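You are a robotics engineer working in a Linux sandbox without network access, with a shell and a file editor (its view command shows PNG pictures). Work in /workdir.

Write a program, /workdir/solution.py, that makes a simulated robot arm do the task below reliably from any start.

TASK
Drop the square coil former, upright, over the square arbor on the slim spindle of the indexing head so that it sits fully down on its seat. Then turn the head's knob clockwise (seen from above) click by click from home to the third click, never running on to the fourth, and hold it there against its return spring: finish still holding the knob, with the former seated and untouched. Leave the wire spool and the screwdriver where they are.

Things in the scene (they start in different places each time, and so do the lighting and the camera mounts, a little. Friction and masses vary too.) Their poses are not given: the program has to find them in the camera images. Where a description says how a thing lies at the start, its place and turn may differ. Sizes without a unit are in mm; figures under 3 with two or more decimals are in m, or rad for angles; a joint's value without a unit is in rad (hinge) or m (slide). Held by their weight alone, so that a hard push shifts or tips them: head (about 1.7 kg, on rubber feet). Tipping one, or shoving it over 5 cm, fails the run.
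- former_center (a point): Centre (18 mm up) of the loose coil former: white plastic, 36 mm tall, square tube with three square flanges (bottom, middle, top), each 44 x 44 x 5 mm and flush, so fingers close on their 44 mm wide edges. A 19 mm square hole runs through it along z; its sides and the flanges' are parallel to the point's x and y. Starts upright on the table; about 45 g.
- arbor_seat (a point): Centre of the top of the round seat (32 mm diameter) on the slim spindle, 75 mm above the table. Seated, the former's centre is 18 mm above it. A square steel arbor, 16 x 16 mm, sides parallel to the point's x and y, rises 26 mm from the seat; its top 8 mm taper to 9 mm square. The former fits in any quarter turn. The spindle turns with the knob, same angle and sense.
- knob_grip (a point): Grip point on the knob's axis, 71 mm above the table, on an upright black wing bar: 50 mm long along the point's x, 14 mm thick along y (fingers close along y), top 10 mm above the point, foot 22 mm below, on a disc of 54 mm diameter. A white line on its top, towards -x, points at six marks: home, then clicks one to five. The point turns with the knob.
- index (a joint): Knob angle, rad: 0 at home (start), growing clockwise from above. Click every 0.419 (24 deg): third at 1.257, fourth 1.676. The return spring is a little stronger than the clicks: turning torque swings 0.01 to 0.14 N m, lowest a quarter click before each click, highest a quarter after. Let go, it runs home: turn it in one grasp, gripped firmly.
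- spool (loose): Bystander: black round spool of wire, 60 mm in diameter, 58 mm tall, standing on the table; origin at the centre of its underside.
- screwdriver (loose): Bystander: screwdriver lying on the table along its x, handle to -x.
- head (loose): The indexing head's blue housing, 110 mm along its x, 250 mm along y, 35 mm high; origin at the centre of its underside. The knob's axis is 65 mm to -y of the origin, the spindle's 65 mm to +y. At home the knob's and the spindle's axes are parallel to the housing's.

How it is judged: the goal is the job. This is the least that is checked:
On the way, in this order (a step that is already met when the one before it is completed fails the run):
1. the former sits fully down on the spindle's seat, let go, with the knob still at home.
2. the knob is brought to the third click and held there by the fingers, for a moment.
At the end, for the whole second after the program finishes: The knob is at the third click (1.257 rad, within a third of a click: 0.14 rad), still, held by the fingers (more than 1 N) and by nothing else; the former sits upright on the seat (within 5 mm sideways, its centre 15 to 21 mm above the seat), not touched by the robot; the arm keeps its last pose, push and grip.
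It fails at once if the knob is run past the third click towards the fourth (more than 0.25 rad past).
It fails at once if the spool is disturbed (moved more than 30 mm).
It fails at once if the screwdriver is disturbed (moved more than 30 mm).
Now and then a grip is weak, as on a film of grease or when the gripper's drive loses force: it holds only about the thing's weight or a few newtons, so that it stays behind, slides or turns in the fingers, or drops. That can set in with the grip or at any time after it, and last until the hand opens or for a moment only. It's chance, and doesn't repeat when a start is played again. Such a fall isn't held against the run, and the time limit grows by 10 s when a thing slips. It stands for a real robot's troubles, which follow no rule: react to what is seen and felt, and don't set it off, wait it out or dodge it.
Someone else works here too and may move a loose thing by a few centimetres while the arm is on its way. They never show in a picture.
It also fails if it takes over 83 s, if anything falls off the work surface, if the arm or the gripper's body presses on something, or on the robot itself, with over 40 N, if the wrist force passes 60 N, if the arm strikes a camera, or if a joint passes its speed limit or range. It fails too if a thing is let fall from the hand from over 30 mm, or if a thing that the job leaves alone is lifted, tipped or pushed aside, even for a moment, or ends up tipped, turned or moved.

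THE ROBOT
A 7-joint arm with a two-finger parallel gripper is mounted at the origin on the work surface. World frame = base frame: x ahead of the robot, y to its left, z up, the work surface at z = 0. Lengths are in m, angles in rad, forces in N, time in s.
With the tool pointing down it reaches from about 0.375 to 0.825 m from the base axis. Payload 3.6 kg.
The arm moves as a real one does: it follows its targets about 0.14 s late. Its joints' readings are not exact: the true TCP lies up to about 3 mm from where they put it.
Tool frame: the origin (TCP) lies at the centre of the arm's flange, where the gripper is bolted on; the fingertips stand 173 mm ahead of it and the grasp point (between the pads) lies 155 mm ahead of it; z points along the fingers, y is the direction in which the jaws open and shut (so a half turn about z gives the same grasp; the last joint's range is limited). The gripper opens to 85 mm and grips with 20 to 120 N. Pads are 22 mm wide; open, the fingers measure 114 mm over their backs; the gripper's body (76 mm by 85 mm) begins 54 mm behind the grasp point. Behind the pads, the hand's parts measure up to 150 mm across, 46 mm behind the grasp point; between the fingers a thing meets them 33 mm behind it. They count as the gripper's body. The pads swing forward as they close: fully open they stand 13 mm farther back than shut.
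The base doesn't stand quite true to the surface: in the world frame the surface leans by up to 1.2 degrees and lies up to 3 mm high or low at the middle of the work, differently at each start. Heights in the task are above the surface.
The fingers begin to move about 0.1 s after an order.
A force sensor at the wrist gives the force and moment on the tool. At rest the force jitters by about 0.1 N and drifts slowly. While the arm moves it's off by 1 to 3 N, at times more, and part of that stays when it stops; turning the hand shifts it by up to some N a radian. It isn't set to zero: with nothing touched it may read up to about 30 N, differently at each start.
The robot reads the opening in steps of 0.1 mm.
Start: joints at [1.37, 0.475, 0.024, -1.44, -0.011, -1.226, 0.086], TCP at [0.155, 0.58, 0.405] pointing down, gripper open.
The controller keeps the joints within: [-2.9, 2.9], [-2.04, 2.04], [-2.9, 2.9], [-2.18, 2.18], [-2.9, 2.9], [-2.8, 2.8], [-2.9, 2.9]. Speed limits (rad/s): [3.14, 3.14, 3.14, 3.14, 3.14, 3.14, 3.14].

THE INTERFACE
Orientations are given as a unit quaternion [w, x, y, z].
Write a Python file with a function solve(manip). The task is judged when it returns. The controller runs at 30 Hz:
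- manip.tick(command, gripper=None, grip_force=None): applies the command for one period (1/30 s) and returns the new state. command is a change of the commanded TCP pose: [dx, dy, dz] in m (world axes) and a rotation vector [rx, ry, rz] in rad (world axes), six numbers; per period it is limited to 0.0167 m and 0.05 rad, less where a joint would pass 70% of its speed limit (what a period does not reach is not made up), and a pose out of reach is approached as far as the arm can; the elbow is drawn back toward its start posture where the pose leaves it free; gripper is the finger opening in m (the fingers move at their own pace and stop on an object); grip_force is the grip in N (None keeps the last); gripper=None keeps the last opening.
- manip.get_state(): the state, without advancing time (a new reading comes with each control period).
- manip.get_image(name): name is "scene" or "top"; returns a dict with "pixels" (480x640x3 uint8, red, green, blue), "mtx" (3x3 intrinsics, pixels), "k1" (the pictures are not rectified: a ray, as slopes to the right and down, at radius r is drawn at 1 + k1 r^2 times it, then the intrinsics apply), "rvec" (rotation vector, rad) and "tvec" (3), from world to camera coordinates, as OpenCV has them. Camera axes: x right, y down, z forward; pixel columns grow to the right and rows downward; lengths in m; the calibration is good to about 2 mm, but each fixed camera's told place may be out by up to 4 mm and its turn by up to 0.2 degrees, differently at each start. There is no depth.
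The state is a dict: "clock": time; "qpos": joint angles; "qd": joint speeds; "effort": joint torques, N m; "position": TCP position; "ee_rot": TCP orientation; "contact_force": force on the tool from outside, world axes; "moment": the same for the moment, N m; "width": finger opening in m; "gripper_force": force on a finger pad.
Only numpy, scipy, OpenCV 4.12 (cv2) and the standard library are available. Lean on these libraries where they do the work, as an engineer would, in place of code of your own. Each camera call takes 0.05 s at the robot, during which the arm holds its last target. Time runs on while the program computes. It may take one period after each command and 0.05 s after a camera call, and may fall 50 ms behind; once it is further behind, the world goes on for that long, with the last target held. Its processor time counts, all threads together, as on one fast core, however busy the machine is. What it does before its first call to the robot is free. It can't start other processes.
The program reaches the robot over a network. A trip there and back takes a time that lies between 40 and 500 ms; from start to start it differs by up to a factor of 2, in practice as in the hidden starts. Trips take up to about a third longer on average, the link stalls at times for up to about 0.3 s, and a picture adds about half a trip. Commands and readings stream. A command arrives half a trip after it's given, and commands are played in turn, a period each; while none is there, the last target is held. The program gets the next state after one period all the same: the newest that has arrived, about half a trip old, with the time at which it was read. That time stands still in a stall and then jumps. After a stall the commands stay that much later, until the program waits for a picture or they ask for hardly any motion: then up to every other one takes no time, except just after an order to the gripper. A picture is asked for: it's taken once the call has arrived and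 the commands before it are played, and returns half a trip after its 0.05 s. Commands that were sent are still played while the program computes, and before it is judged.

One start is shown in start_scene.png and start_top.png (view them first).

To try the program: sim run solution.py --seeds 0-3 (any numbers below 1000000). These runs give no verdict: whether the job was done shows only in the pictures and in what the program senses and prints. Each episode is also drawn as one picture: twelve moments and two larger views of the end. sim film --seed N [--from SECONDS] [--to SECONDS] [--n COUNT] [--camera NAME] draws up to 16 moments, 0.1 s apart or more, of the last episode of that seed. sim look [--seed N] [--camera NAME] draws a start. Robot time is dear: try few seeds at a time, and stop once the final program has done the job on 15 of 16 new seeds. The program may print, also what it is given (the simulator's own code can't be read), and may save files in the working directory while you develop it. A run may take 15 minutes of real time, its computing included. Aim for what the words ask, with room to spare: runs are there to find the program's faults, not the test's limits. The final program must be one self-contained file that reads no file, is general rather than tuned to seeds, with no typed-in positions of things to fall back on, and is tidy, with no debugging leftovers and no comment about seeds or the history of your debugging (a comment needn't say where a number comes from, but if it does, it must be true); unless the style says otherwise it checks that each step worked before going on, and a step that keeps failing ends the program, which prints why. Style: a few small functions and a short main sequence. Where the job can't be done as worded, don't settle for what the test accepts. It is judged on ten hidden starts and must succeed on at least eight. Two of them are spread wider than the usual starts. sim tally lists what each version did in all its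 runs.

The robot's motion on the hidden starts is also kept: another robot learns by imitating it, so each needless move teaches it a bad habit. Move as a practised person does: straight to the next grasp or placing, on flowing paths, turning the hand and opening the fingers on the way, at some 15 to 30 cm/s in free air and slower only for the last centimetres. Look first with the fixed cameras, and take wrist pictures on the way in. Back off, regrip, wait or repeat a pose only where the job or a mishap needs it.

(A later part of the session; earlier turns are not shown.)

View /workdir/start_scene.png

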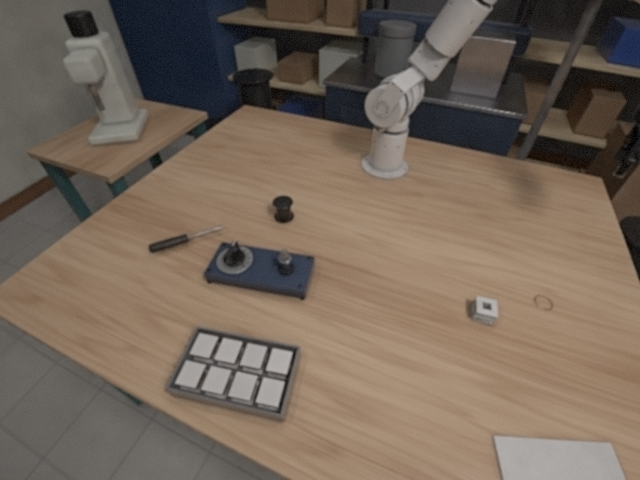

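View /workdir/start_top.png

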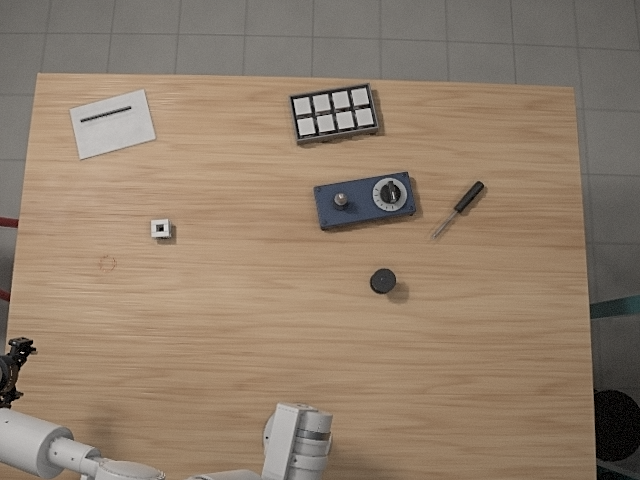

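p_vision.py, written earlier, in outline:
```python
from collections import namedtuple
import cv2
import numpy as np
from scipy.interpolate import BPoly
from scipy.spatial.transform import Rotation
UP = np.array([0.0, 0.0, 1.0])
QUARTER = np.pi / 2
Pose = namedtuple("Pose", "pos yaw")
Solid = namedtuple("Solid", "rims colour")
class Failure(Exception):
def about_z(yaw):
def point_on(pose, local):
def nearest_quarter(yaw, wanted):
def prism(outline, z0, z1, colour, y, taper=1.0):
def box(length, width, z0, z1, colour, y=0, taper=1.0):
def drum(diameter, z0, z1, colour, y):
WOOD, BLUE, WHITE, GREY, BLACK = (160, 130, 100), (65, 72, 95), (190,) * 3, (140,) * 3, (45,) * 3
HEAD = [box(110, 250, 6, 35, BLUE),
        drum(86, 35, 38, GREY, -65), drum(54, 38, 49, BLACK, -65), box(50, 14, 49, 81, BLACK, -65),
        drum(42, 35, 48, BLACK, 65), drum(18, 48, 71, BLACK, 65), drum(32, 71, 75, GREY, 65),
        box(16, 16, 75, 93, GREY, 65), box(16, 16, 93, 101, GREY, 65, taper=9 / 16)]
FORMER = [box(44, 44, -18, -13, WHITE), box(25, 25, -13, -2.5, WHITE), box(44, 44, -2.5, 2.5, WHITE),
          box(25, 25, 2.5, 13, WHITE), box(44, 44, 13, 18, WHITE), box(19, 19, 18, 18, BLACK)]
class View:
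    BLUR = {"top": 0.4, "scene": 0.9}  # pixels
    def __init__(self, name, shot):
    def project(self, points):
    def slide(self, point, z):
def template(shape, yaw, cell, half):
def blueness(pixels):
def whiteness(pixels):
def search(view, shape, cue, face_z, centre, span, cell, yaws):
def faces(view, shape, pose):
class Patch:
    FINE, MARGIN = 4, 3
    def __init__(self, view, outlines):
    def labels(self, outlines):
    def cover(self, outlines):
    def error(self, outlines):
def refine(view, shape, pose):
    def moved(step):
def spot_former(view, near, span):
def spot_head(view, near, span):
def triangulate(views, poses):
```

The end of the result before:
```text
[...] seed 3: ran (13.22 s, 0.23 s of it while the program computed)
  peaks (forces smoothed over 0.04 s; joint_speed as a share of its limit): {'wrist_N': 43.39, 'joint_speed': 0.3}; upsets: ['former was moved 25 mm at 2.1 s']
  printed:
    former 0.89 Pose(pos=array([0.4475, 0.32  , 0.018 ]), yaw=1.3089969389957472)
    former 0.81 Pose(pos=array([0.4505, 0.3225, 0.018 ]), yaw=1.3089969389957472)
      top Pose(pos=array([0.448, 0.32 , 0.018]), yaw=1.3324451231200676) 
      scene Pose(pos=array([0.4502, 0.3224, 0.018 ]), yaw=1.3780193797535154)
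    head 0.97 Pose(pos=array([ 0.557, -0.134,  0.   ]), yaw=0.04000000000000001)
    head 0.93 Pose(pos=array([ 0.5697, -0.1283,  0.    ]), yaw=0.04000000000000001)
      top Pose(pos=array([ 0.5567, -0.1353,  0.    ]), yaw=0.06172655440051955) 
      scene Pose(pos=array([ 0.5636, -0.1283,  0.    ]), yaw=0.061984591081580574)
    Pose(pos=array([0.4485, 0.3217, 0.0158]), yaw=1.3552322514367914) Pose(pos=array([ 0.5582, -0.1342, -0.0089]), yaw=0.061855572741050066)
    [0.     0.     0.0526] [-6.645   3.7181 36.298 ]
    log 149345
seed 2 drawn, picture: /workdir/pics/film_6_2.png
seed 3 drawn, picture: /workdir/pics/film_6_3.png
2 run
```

```bash
cd /workdir; cat > show.py <<'E'
import sys,pickle,cv2,numpy as np
from p_vision import *
rows=[]
for k in sys.argv[1:]:
    log,shots=pickle.load(open(f'data/r_{k}.pkl','rb')); r=[]
    for n,sh,i,st in shots[2:]:
        v=View(n,sh); p=st['position']+Rotation.from_quat(st['ee_rot'],scalar_first=True).apply(UP*.17)
        r.append(cv2.resize(cv2.getRectSubPix(v.pixels,(110,120),tuple(v.project(p))),None,fx=3.5,fy=3.5,interpolation=cv2.INTER_CUBIC))
    while len(r)%5: r.append(r[0]*0)
    rows+=[np.hstack(r[i:i+5]) for i in range(0,len(r),5)]
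cv2.imwrite('pics/a.png',np.vstack(rows)[...,::-1])
E
cat > tr.py <<'E'
import sys,pickle,numpy as np
from scipy.spatial.transform import Rotation as R
np.set_printoptions(precision=1,suppress=True,linewidth=200,floatmode='fixed',sign=' ')
log,shots=pickle.load(open(f'data/r_{sys.argv[1]}.pkl','rb'))
t0,t1,n=float(sys.argv[2]),float(sys.argv[3]),int(sys.argv[4])
p=shots[0][3]['position'].copy(); r=R.from_quat(shots[0][3]['ee_rot'],scalar_first=True)
for i,(c,g,f,s) in enumerate(log):
    p=p+c[:3]; r=R.from_rotvec(c[3:])*r
    m=R.from_quat(s['ee_rot'],scalar_first=True); a=p+r.apply([0,0,.155]); b=s['position']+m.apply([0,0,.155])
    if t0<=s['clock']<=t1 and i%n==0: print(i,'%.2f'%s['clock'],a*1e3,(b-a)*1e3,(m*r.inv()).as_rotvec()*57.3,'F',s['contact_force']-log[0][3]['contact_force'],'M',100*(s['moment']-log[0][3]['moment']),'w %.1f %.1f'%(s['width']*1e3,s['gripper_force']))
E
python3 show.py 95180 149345; python3 tr.py 149345 0 10.3 6;python3 tr.py 149345 10.3 14 1
```

View /workdir/pics/a.png

```text
0 0.86 [ 155.2  578.6  248.0] [-0.2  0.2  0.1] [ 0.0  0.0  0.1] F [ 0.0  0.0  0.0] M [ 0.0  0.0  0.0] w 85.5 0.0
6 1.06 [ 165.0  570.0  245.4] [-10.1   8.8   2.6] [ 0.0  0.0  2.7] F [-0.1 -0.0 -0.2] M [-0.0  0.3  0.5] w 85.5 0.0
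12 1.24 [ 187.4  550.4  239.3] [-31.2  27.9   9.4] [ 0.1 -0.1  8.3] F [-0.2  0.3  0.7] M [ 1.2  1.3  0.4] w 85.5 0.0
18 1.46 [ 219.4  522.4  230.0] [-52.0  45.6  16.0] [ 0.0 -0.2 13.6] F [ 0.3  0.1  0.1] M [ 1.7  2.7 -0.0] w 85.5 0.0
24 1.64 [ 258.0  488.6  217.5] [-70.3  61.0  22.5] [ 0.0 -0.2 18.3] F [-1.3  0.3  0.3] M [ 2.9  4.6  0.2] w 85.5 0.0
30 1.86 [ 300.2  451.6  202.0] [-73.4  65.6  27.6] [-0.1 -0.2 19.9] F [-0.2 -1.3  0.4] M [ 0.5  1.1  0.8] w 85.5 0.0
36 2.07 [ 343.0  414.2  183.2] [-72.5  65.5  33.2] [-0.1 -0.2 20.2] F [-1.0 -1.0  0.6] M [-3.3 -2.9  1.1] w 85.5 0.0
42 2.25 [ 383.0  379.1  161.1] [-74.0  66.7  43.4] [ 0.2 -0.3 21.0] F [ 0.8 -0.3  0.6] M [-1.0  0.7  2.2] w 85.5 0.0
48 2.45 [ 416.6  349.8  135.4] [-65.4  58.7  50.2] [ 0.1 -0.3 19.4] F [-0.5 -1.4  0.8] M [-1.5  0.4  2.8] w 85.5 0.0
54 2.66 [ 439.2  329.9  106.9] [-47.7  42.6  55.0] [ 0.1 -0.3 16.0] F [ 1.4 -0.8 -1.5] M [-2.4 -0.6  3.0] w 85.5 0.0
60 2.86 [ 447.9  322.3   81.9] [-24.8  22.1  53.8] [ 0.0 -0.3 11.7] F [ 0.7 -1.8 -0.0] M [-3.8 -1.0  3.8] w 85.5 0.0
66 3.06 [ 448.7  321.7   71.9] [-5.5  4.8 35.7] [ 0.0 -0.3  6.0] F [-0.5 -2.0 -0.3] M [-2.7 -1.3  4.9] w 85.5 0.0
72 3.24 [ 448.7  321.7   71.9] [ 1.4 -2.1 14.1] [-0.1 -0.3  1.4] F [ 0.4 -2.1 -0.6] M [-3.5 -0.1  4.8] w 85.5 0.0
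78 4.20 [ 448.7  321.7   62.7] [-0.4 -0.1 10.2] [-0.3 -0.0  0.0] F [-0.1 -1.3  0.0] M [-1.6  0.7  5.2] w 85.5 0.0
84 4.41 [ 448.7  321.7   43.5] [-0.2  0.1 28.3] [-0.3 -0.1  0.0] F [-0.3 -1.1 -0.0] M [-1.8  0.6  5.0] w 85.5 0.0
90 4.59 [ 448.7  321.7   26.2] [  0.2   0.5  36.0] [-0.1 -0.2  0.0] F [ 0.3 -1.2  0.7] M [-2.0  0.3  5.2] w 85.5 0.0
96 4.80 [ 448.7  321.7   21.9] [-0.2  0.1 19.5] [-0.2 -0.1  0.0] F [-0.2 -1.1 -1.1] M [-1.1  0.5  5.4] w 85.5 0.0
102 5.00 [ 448.7  321.7   21.9] [-0.4 -0.2  4.7] [-0.3 -0.0  0.0] F [-0.3 -1.3 -0.9] M [-1.9  0.6  5.1] w 85.5 0.0
108 5.21 [ 448.7  321.7   21.9] [-0.3 -0.1  1.5] [-0.3 -0.0  0.0] F [-0.2 -1.2 -0.2] M [ 1.7 -0.0  5.6] w 66.3 0.1
114 5.39 [ 448.7  321.7   21.9] [-0.4 -0.4  0.8] [-0.4  0.0  0.1] F [-1.0 -0.3 13.3] M [ 31.3  22.2   4.7] w 43.6 39.0
120 5.60 [ 448.7  321.7   21.9] [-0.4 -0.3  0.8] [-0.4  0.1  0.1] F [-0.8 -0.9 14.2] M [ 24.5  20.5   4.4] w 43.6 39.1
126 6.17 [ 448.7  321.7   23.0] [-0.4 -0.3 -0.3] [-0.4  0.1  0.1] F [-0.7 -0.8 14.2] M [ 24.6  20.4   4.9] w 43.6 39.1
132 6.39 [ 449.1  319.9   38.8] [ -0.9   1.4 -16.1] [-0.4  0.1 -0.4] F [-0.6 -0.7 13.6] M [ 24.3  17.0   4.4] w 43.6 39.1
138 6.57 [ 452.5  307.6   67.8] [ -4.5  13.5 -43.4] [-0.4  0.1 -1.4] F [-0.3 -0.9 -0.6] M [-2.3  1.2  4.8] w 43.6 40.1
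144 6.79 [ 460.7  277.0   98.6] [-12.7  39.3 -52.6] [-0.4  0.1 -2.2] F [ 0.2 -0.7 -1.4] M [ 0.5  0.1  4.6] w 43.6 40.1
150 6.99 [ 473.0  231.6  123.5] [-21.4  71.9 -46.0] [-0.3 -0.0 -2.4] F [-0.2  0.5 -1.2] M [ 10.3   9.9   4.7] w 43.6 40.1
156 7.17 [ 487.6  177.7  141.2] [-24.3  96.1 -36.3] [-0.1 -0.3 -3.2] F [-0.7 -1.3 -0.9] M [-0.5  0.6  5.0] w 43.6 40.1
162 7.32 [ 503.0  120.4  152.3] [-31.9 124.2 -30.5] [-0.1 -0.3 -3.9] F [-1.0 -0.8 -0.0] M [ 1.8  6.0  7.0] w 42.8 43.9
168 7.59 [ 518.3   64.0  157.7] [-26.6 107.5 -12.4] [-0.2 -0.4 -4.1] F [ 0.9 -3.3 -0.5] M [-19.0  -8.6   5.0] w 42.9 41.8
174 7.79 [ 532.1   12.6  157.8] [-31.4 114.4  -4.6] [-0.2 -0.1 -3.5] F [-1.2 -2.4 -0.1] M [-1.7  2.8  4.2] w 42.9 41.8
180 7.99 [543.7 -30.0 153.1] [-27.3  98.4   6.5] [-0.2 -0.1 -3.3] F [-1.0 -1.2 -0.0] M [-1.3 -0.2  4.5] w 42.9 41.8
186 8.18 [551.6 -59.4 143.7] [-21.4  76.6  18.9] [-0.2 -0.4 -2.9] F [-0.2 -2.1 -0.2] M [-2.1  0.3  4.2] w 42.9 41.8
192 8.39 [554.2 -69.2 132.3] [-12.2  41.1  26.2] [-0.2 -0.4 -1.8] F [-0.7 -2.5  0.9] M [-4.0 -0.3  4.0] w 42.9 41.8
198 8.58 [554.3 -69.3 131.1] [-5.2 11.6 18.9] [-0.2 -0.3 -0.8] F [ 0.4 -1.5  0.2] M [-4.6  0.2  3.8] w 42.9 41.8
204 9.59 [554.3 -69.3 131.1] [ 0.1  0.9  1.7] [-0.2 -0.1  0.1] F [-0.3 -1.1 -0.1] M [-1.3  0.6  3.9] w 42.9 41.8
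210 9.78 [554.3 -69.3 130.7] [ 0.2  1.3  2.0] [-0.2 -0.1  0.2] F [-0.1 -0.7 -0.1] M [ 0.8 -0.1  3.9] w 42.9 41.8
216 9.98 [554.3 -69.3 128.3] [ 0.1  2.2  4.0] [-0.2 -0.1  0.3] F [-0.0 -1.3 -0.3] M [-1.7 -0.0  3.5] w 42.9 41.8
222 10.18 [554.3 -69.3 125.9] [ 0.0  0.7  5.7] [-0.2 -0.1  0.1] F [ 0.0 -0.9 -0.3] M [-1.2 -0.3  3.7] w 42.9 41.8
226 10.30 [554.3 -69.3 124.3] [ 0.1  0.3  6.6] [-0.2 -0.2  0.1] F [-0.1 -1.4 -0.0] M [-1.2 -0.8  4.1] w 42.9 41.8
227 10.35 [554.3 -69.3 123.9] [ 0.0  0.2  6.4] [-0.2 -0.2  0.1] F [-0.2 -1.1 -0.5] M [-0.8  0.8  4.2] w 42.9 41.8
228 10.39 [554.3 -69.3 123.5] [ 0.0  0.1  6.3] [-0.2 -0.2  0.0] F [-0.1 -0.8 -0.4] M [-1.2  0.2  3.8] w 42.9 41.8
229 10.43 [554.3 -69.3 123.1] [-0.0  0.0  6.2] [-0.2 -0.1  0.0] F [-0.5 -0.9 -0.6] M [-1.1  0.4  3.7] w 42.9 41.8
230 10.47 [554.3 -69.3 122.7] [-0.0  0.0  6.1] [-0.2 -0.1  0.0] F [-0.4 -0.9 -0.5] M [-1.1  0.6  3.8] w 42.9 41.8
231 10.49 [554.3 -69.3 122.3] [-0.0  0.0  6.2] [-0.2 -0.1  0.0] F [-0.7 -1.1 -0.0] M [-0.4  0.2  3.7] w 42.9 41.8
232 10.51 [554.3 -69.3 121.9] [-0.0 -0.0  6.4] [-0.2 -0.1  0.0] F [-0.3 -0.9 -0.2] M [-0.5  0.2  4.7] w 42.9 41.8
233 10.57 [554.3 -69.3 121.5] [-0.1 -0.0  6.0] [-0.2 -0.1  0.0] F [-0.1 -0.7 -0.4] M [-0.5 -0.3  3.7] w 42.9 41.8
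234 10.59 [554.3 -69.3 121.1] [-0.1 -0.0  6.1] [-0.2 -0.1  0.0] F [-0.2 -0.9 -0.4] M [-1.1  1.1  4.6] w 42.9 41.8
235 10.62 [554.3 -69.3 120.7] [-0.1 -0.0  6.1] [-0.2 -0.1  0.0] F [-0.1 -1.0 -0.9] M [-0.4 -0.4  3.5] w 42.9 41.8
236 10.66 [554.3 -69.3 120.3] [-0.1 -0.0  6.1] [-0.2 -0.1  0.0] F [-0.1 -1.0 -0.4] M [-0.7  0.0  3.6] w 42.9 41.8
237 10.69 [554.3 -69.3 119.9] [-0.1 -0.0  6.1] [-0.2 -0.1  0.0] F [-0.0 -1.0 -0.3] M [-0.7 -0.0  3.5] w 42.9 41.8
238 10.73 [554.3 -69.3 119.5] [-0.0 -0.0  6.2] [-0.2 -0.1  0.0] F [ 0.1 -0.7  3.7] M [ 7.3  5.0  3.8] w 42.9 42.2
239 10.77 [554.3 -69.3 119.1] [-0.1 -0.0  6.5] [-0.3 -0.1  0.0] F [-0.0 -0.5  6.0] M [ 9.9  4.4  3.6] w 42.9 42.3
240 10.80 [554.3 -69.3 118.7] [-0.1 -0.0  6.8] [-0.3 -0.1  0.0] F [-0.1 -0.2  8.5] M [ 13.3   4.8   3.8] w 42.9 42.5
241 10.82 [554.3 -69.3 118.7] [-0.1 -0.0  6.7] [-0.3 -0.1  0.1] F [ 0.2 -0.2  9.6] M [ 14.1   4.8   3.2] w 42.9 42.6
242 10.84 [554.3 -69.3 118.7] [-0.1 -0.0  6.7] [-0.3 -0.1  0.1] F [ 0.1 -0.0 10.7] M [ 16.4   5.1   3.6] w 42.9 42.7
243 10.90 [554.3 -69.3 118.7] [ 0.0 -0.1  6.5] [-0.3 -0.1  0.1] F [-1.1  0.1 15.1] M [ 25.0  27.8   3.5] w 42.9 43.1
244 10.93 [554.3 -69.3 118.7] [ 0.0 -0.1  6.5] [-0.3 -0.1  0.1] F [-1.7  0.6 17.3] M [ 29.3  39.0   3.1] w 42.9 43.3
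245 10.94 [554.3 -69.3 118.7] [ 0.1 -0.1  6.4] [-0.3 -0.1  0.1] F [-1.8  0.5 18.7] M [ 33.1  46.0   3.2] w 42.9 43.4
246 10.97 [554.3 -69.3 118.7] [ 0.1 -0.1  6.3] [-0.3 -0.1  0.1] F [-2.4  0.9 21.2] M [ 37.9  60.7   3.0] w 42.9 43.6
247 11.03 [554.3 -69.3 118.7] [ 0.2 -0.1  6.2] [-0.3 -0.1 -0.0] F [-3.7  1.4 25.1] M [ 46.0  82.5   3.3] w 42.9 43.9
248 11.03 [554.3 -69.3 118.7] [ 0.2 -0.1  6.2] [-0.3 -0.1 -0.0] F [-3.9  1.5 25.8] M [ 47.8  87.0   2.6] w 42.9 44.0
249 11.08 [554.3 -69.3 118.7] [ 0.3 -0.1  6.1] [-0.3 -0.1 -0.0] F [-4.5  2.0 29.1] M [  55.8  107.0    2.6] w 42.9 44.2
250 11.08 [554.3 -69.3 118.7] [ 0.3 -0.1  6.1] [-0.3 -0.1 -0.0] F [-4.5  2.0 29.1] M [  55.8  107.0    2.6] w 42.9 44.2
251 11.08 [554.3 -69.3 118.7] [ 0.3 -0.1  6.1] [-0.3 -0.1 -0.0] F [-4.5  2.0 29.1] M [  55.8  107.0    2.6] w 42.9 44.2
252 11.18 [554.3 -69.3 118.7] [ 0.4 -0.1  6.0] [-0.3 -0.2 -0.0] F [-5.6  2.5 33.0] M [  62.8  129.7    3.5] w 42.9 44.5
253 11.22 [554.3 -69.3 118.7] [ 0.4 -0.1  6.0] [-0.3 -0.2 -0.0] F [-6.1  2.4 34.0] M [  65.2  134.8    3.5] w 42.9 44.6
254 11.25 [554.3 -69.3 118.7] [ 0.4 -0.1  5.9] [-0.3 -0.2 -0.0] F [-6.4  2.5 34.5] M [  65.4  137.1    2.4] w 42.9 44.7
255 11.28 [554.3 -69.3 118.7] [ 0.4 -0.1  5.9] [-0.3 -0.2 -0.0] F [-6.3  2.4 34.9] M [  66.1  139.6    3.1] w 42.9 44.7
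256 11.32 [554.3 -69.3 118.7] [ 0.4 -0.1  5.9] [-0.3 -0.2 -0.0] F [-6.8  2.3 35.3] M [  67.8  142.8    3.7] w 42.9 44.7
257 11.35 [554.3 -69.3 118.7] [ 0.4 -0.1  5.9] [-0.3 -0.2 -0.0] F [-6.5  2.6 35.7] M [  68.2  145.2    3.2] w 42.9 44.8
258 11.37 [554.3 -69.3 118.7] [ 0.4 -0.1  5.9] [-0.3 -0.2 -0.0] F [-6.6  2.7 36.2] M [  68.8  145.0    3.4] w 42.9 44.8
```

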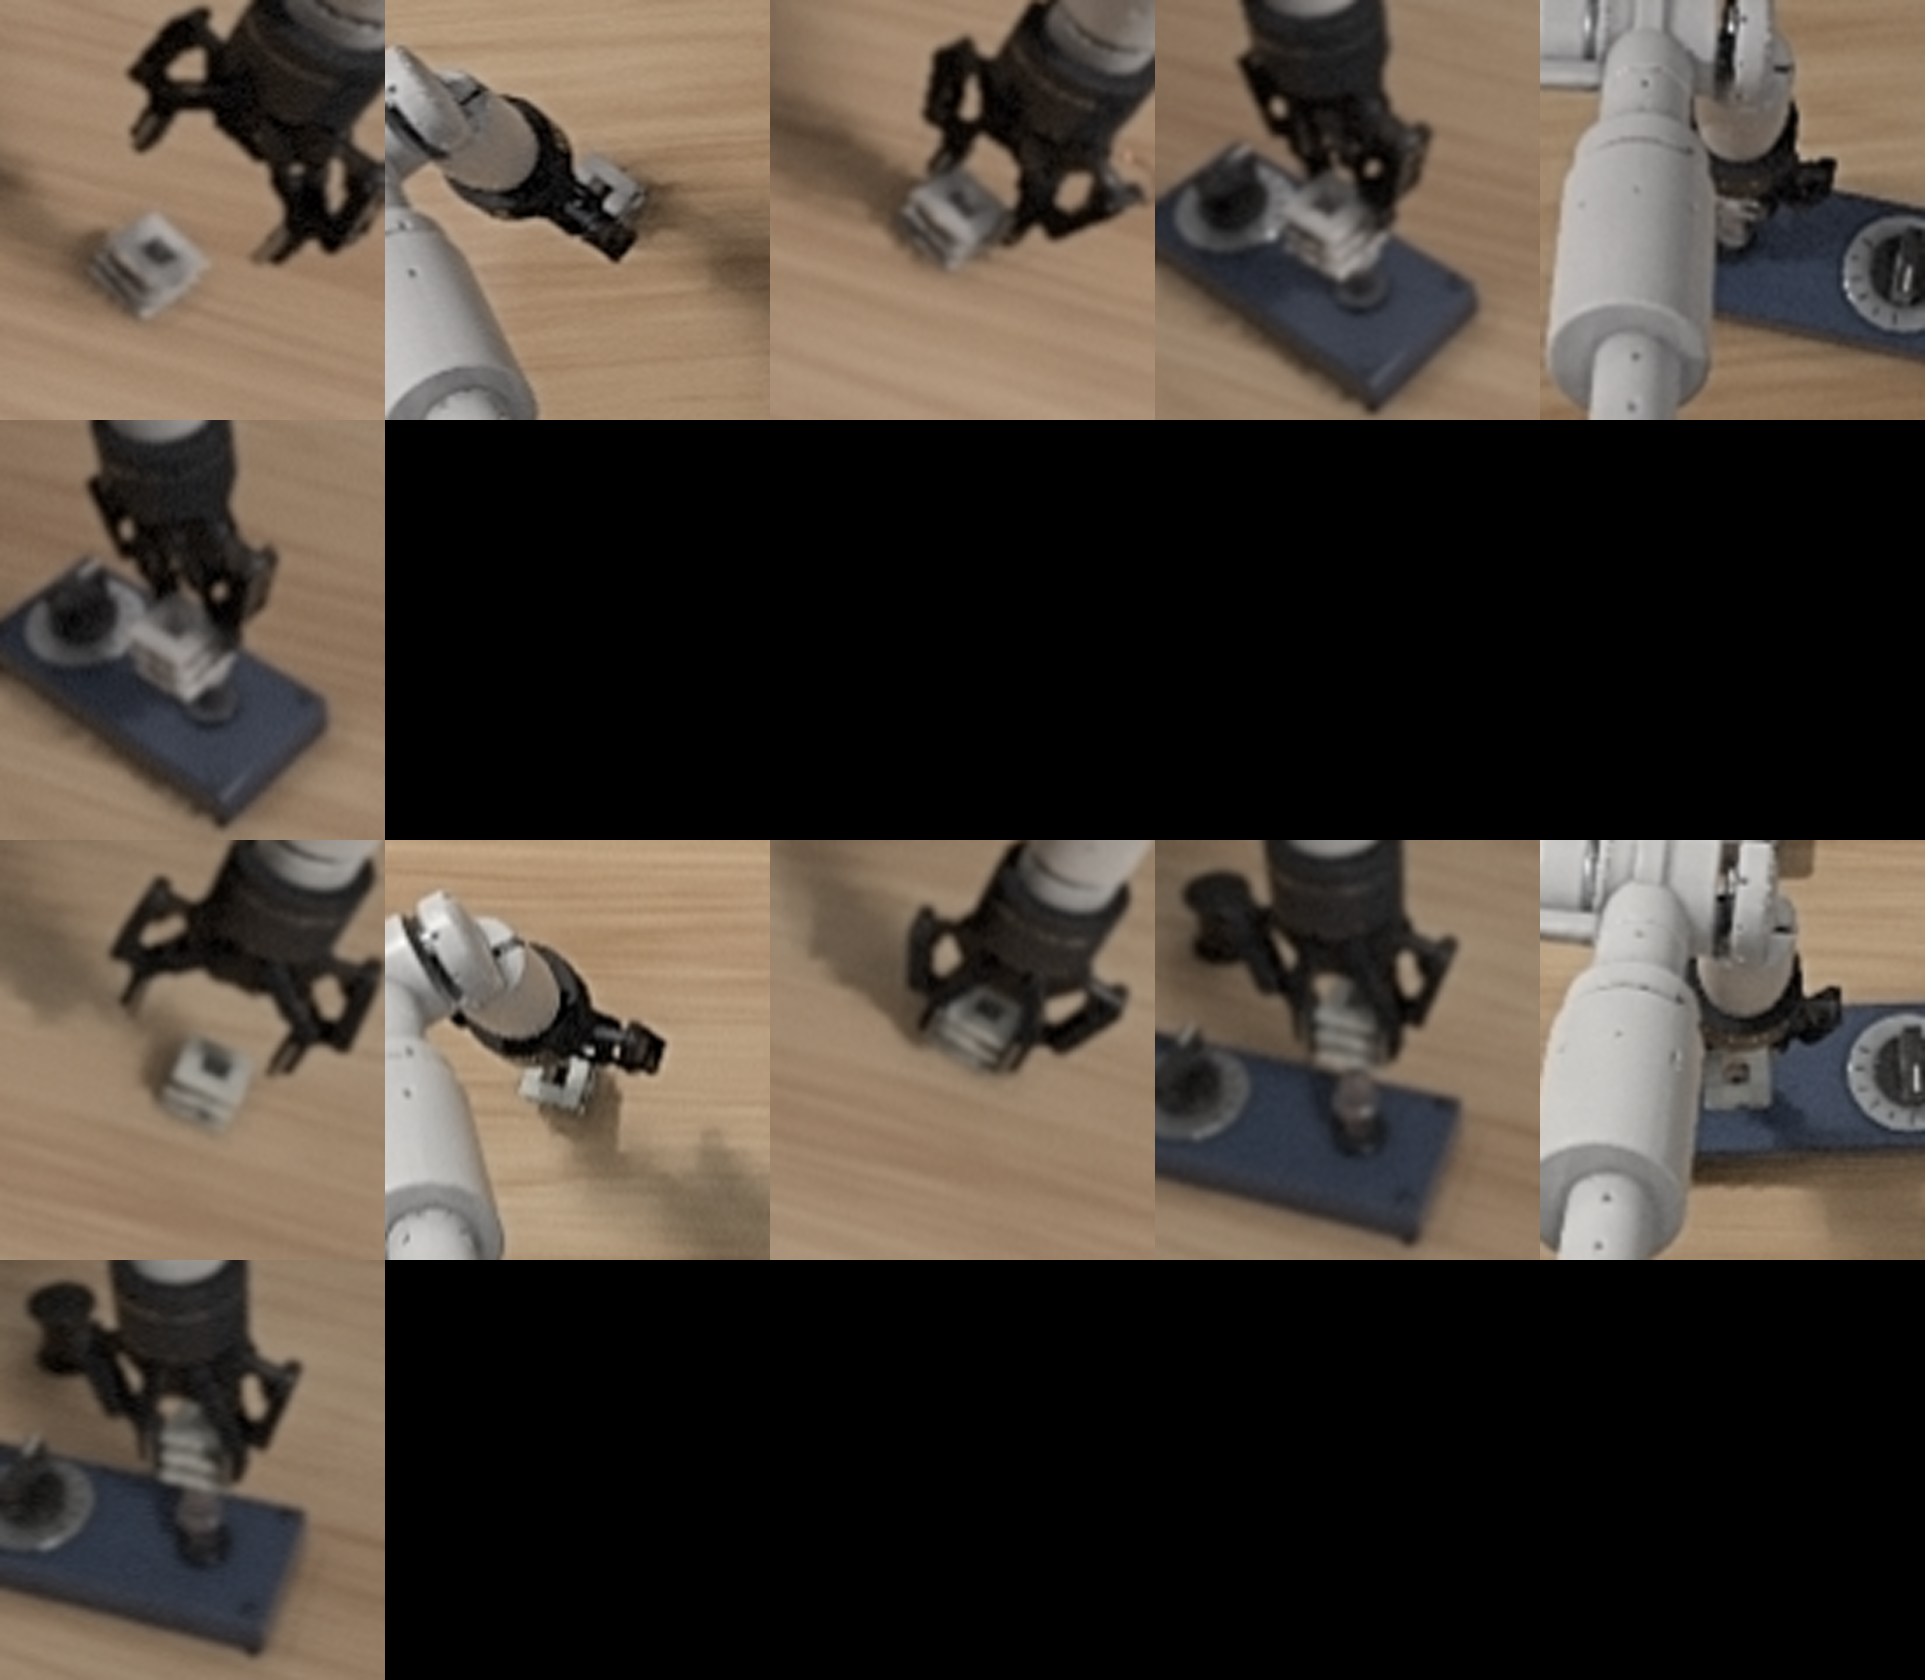

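```bash
cd /workdir; cat > t3.py <<'E'
from p_vision import *
import pickle
np.set_printoptions(precision=1,suppress=True,linewidth=200)
for i in range(4):
    d=pickle.load(open(f'data/g{i}.pkl','rb'))
    V=[View(n,d[n][0]) for n in('top','scene')]
    G=[np.float32(np.mean([a['pixels'] for a in d[n]],(0,3))) for n in('top','scene')]
    G[0]=cv2.GaussianBlur(G[0],(0,0),1)
    print(i)
    for x in (.35,.45,.55,.65,.75):
        row=[]
        for y in np.arange(-.4,.51,.1):
            sc=[];zs=np.arange(-.03,.03,.001)
            for z in zs:
                a=np.arange(-25,26)*.002; g=np.dstack(np.broadcast_arrays(x+a[None],y+a[:,None],z))
                P=[cv2.remap(im,np.float32(v.project(g)),None,cv2.INTER_CUBIC) for v,im in zip(V,G)]
                P=[np.clip(p-cv2.GaussianBlur(p,(0,0),4),-4,4) for p in P]
                sc.append(np.corrcoef(P[0].ravel(),P[1].ravel())[0,1])
            row.append(zs[np.argmax(sc)]*1e3 if max(sc)>.75 else np.nan)
        print(x,np.array(row))
E
OMP_NUM_THREADS=1 python3 t3.py; python3 tr.py 95180 10.8 14 3
```

```text
0
0.35 [nan  9. 11. 12. 13. 14. nan 17. 18. 19.]
0.45 [ 8. nan nan 12. 13. 14. 16. 17. 18. 20.]
0.55 [nan nan nan nan nan 14. 16. 17. nan nan]
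0.65 [ 8. 10. nan nan nan 14. 16. 17. 18. 20.]
0.75 [ 9. 10. nan nan nan 15. 16. 18. 20. 24.]
1
0.35 [nan nan nan nan nan -4. -4. -3. -4. -3.]
0.45 [nan -6. -6. -6. -6. -6. nan -6. -5. nan]
0.55 [nan nan -8. nan nan nan nan -7. -7. -7.]
0.65 [-10.  nan -10.  nan  nan  nan  -9.  -8.  -8.  -8.]
0.75 [-11. -12.  nan  nan  nan -11. -11. -10.  nan  nan]
2
0.35 [nan nan nan nan nan  4.  6.  8. 10. 11.]
0.45 [nan nan nan  3.  5.  6.  7.  9. nan 13.]
0.55 [-1. nan nan nan  5.  7.  9. 10. nan 13.]
0.65 [ 1. nan nan nan  8. 10. 10. 12. 13. 15.]
0.75 [ 4.  5.  7.  8. nan nan 12. 13. nan 23.]
3
0.35 [nan nan -7. -6. -5. -5. nan nan -3. -2.]
0.45 [nan nan nan nan nan -3. -2. nan nan nan]
0.55 [nan nan nan nan nan  0.  0.  1.  1.  2.]
0.65 [nan -1. nan nan nan  2.  2.  3.  3.  4.]
0.75 [ 1.  1.  2. nan nan nan  5.  6. nan 10.]
243 10.89 [ 595.2 -123.6  133.2] [-0.4 -1.1  1.0] [-0.2  0.2 -0.0] F [-1.6 -0.7 -0.1] M [ 15.7 -34.6   7.8] w 43.1 40.3
246 11.00 [ 595.2 -123.6  132.0] [-0.5 -1.6  2.3] [-0.3  0.2 -0.1] F [-1.5 -0.6 -0.4] M [ 16.2 -33.7   7.5] w 43.1 40.3
249 11.09 [ 595.2 -123.6  130.8] [-0.4 -1.6  3.4] [-0.3  0.2 -0.1] F [-1.9 -0.6 -0.3] M [ 16.8 -32.9   7.7] w 43.1 40.3
252 11.18 [ 595.2 -123.6  129.6] [ 0.0 -1.4  4.6] [-0.3  0.1 -0.1] F [-1.5 -0.7 -0.3] M [ 15.6 -34.1   7.6] w 43.1 40.3
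255 11.30 [ 595.2 -123.6  128.4] [ 0.8 -1.4  5.3] [-0.3  0.0 -0.0] F [-1.9 -0.5 -0.1] M [ 16.1 -34.2   7.6] w 43.1 40.3
258 11.38 [ 595.2 -123.6  127.2] [ 1.3 -1.4  5.9] [-0.3 -0.0 -0.0] F [-1.6 -1.0 -0.1] M [ 15.5 -36.0   7.0] w 43.1 40.3
261 11.49 [ 595.2 -123.6  126.0] [ 0.9 -1.2  5.4] [-0.3  0.0 -0.0] F [-2.0 -0.7 -0.5] M [ 15.7 -34.6   7.3] w 43.1 40.3
264 11.59 [ 595.2 -123.6  124.8] [ 0.4 -1.1  5.0] [-0.2  0.1 -0.0] F [-1.6 -0.5 -0.5] M [ 15.9 -35.1   7.7] w 43.1 40.3
267 11.68 [ 595.2 -123.6  123.6] [ 0.2 -1.1  5.4] [-0.2  0.1 -0.0] F [-1.8 -0.3  4.6] M [ 24.2 -34.6   7.3] w 43.1 40.8
270 11.80 [ 595.2 -123.6  123.2] [ 0.3 -1.2  5.5] [-0.3  0.1  0.0] F [-1.7  0.7 12.3] M [ 32.4 -32.9   7.1] w 43.1 41.4
273 11.90 [ 595.2 -123.6  123.2] [ 0.4 -1.2  5.4] [-0.3  0.1 -0.2] F [-2.6  1.0 18.3] M [42.2 -8.6  7.1] w 43.1 41.8
276 11.97 [ 595.2 -123.6  123.2] [ 0.6 -1.3  5.2] [-0.3  0.0 -0.2] F [-3.4  1.8 23.0] M [ 51.5  18.0   5.4] w 43.1 42.2
279 12.09 [ 595.2 -123.6  123.2] [ 0.7 -1.3  5.1] [-0.3  0.0 -0.2] F [-4.8  2.2 27.0] M [ 60.9  43.9   4.9] w 43.1 42.5
282 12.17 [ 595.2 -123.6  123.2] [ 0.7 -1.3  5.0] [-0.3  0.0 -0.2] F [-5.1  2.7 27.8] M [ 62.2  50.7   4.6] w 43.1 42.6
285 12.28 [ 595.2 -123.6  123.2] [ 0.7 -1.3  5.0] [-0.3  0.0 -0.2] F [-5.4  2.4 29.1] M [ 64.4  55.7   4.2] w 43.1 42.7
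```

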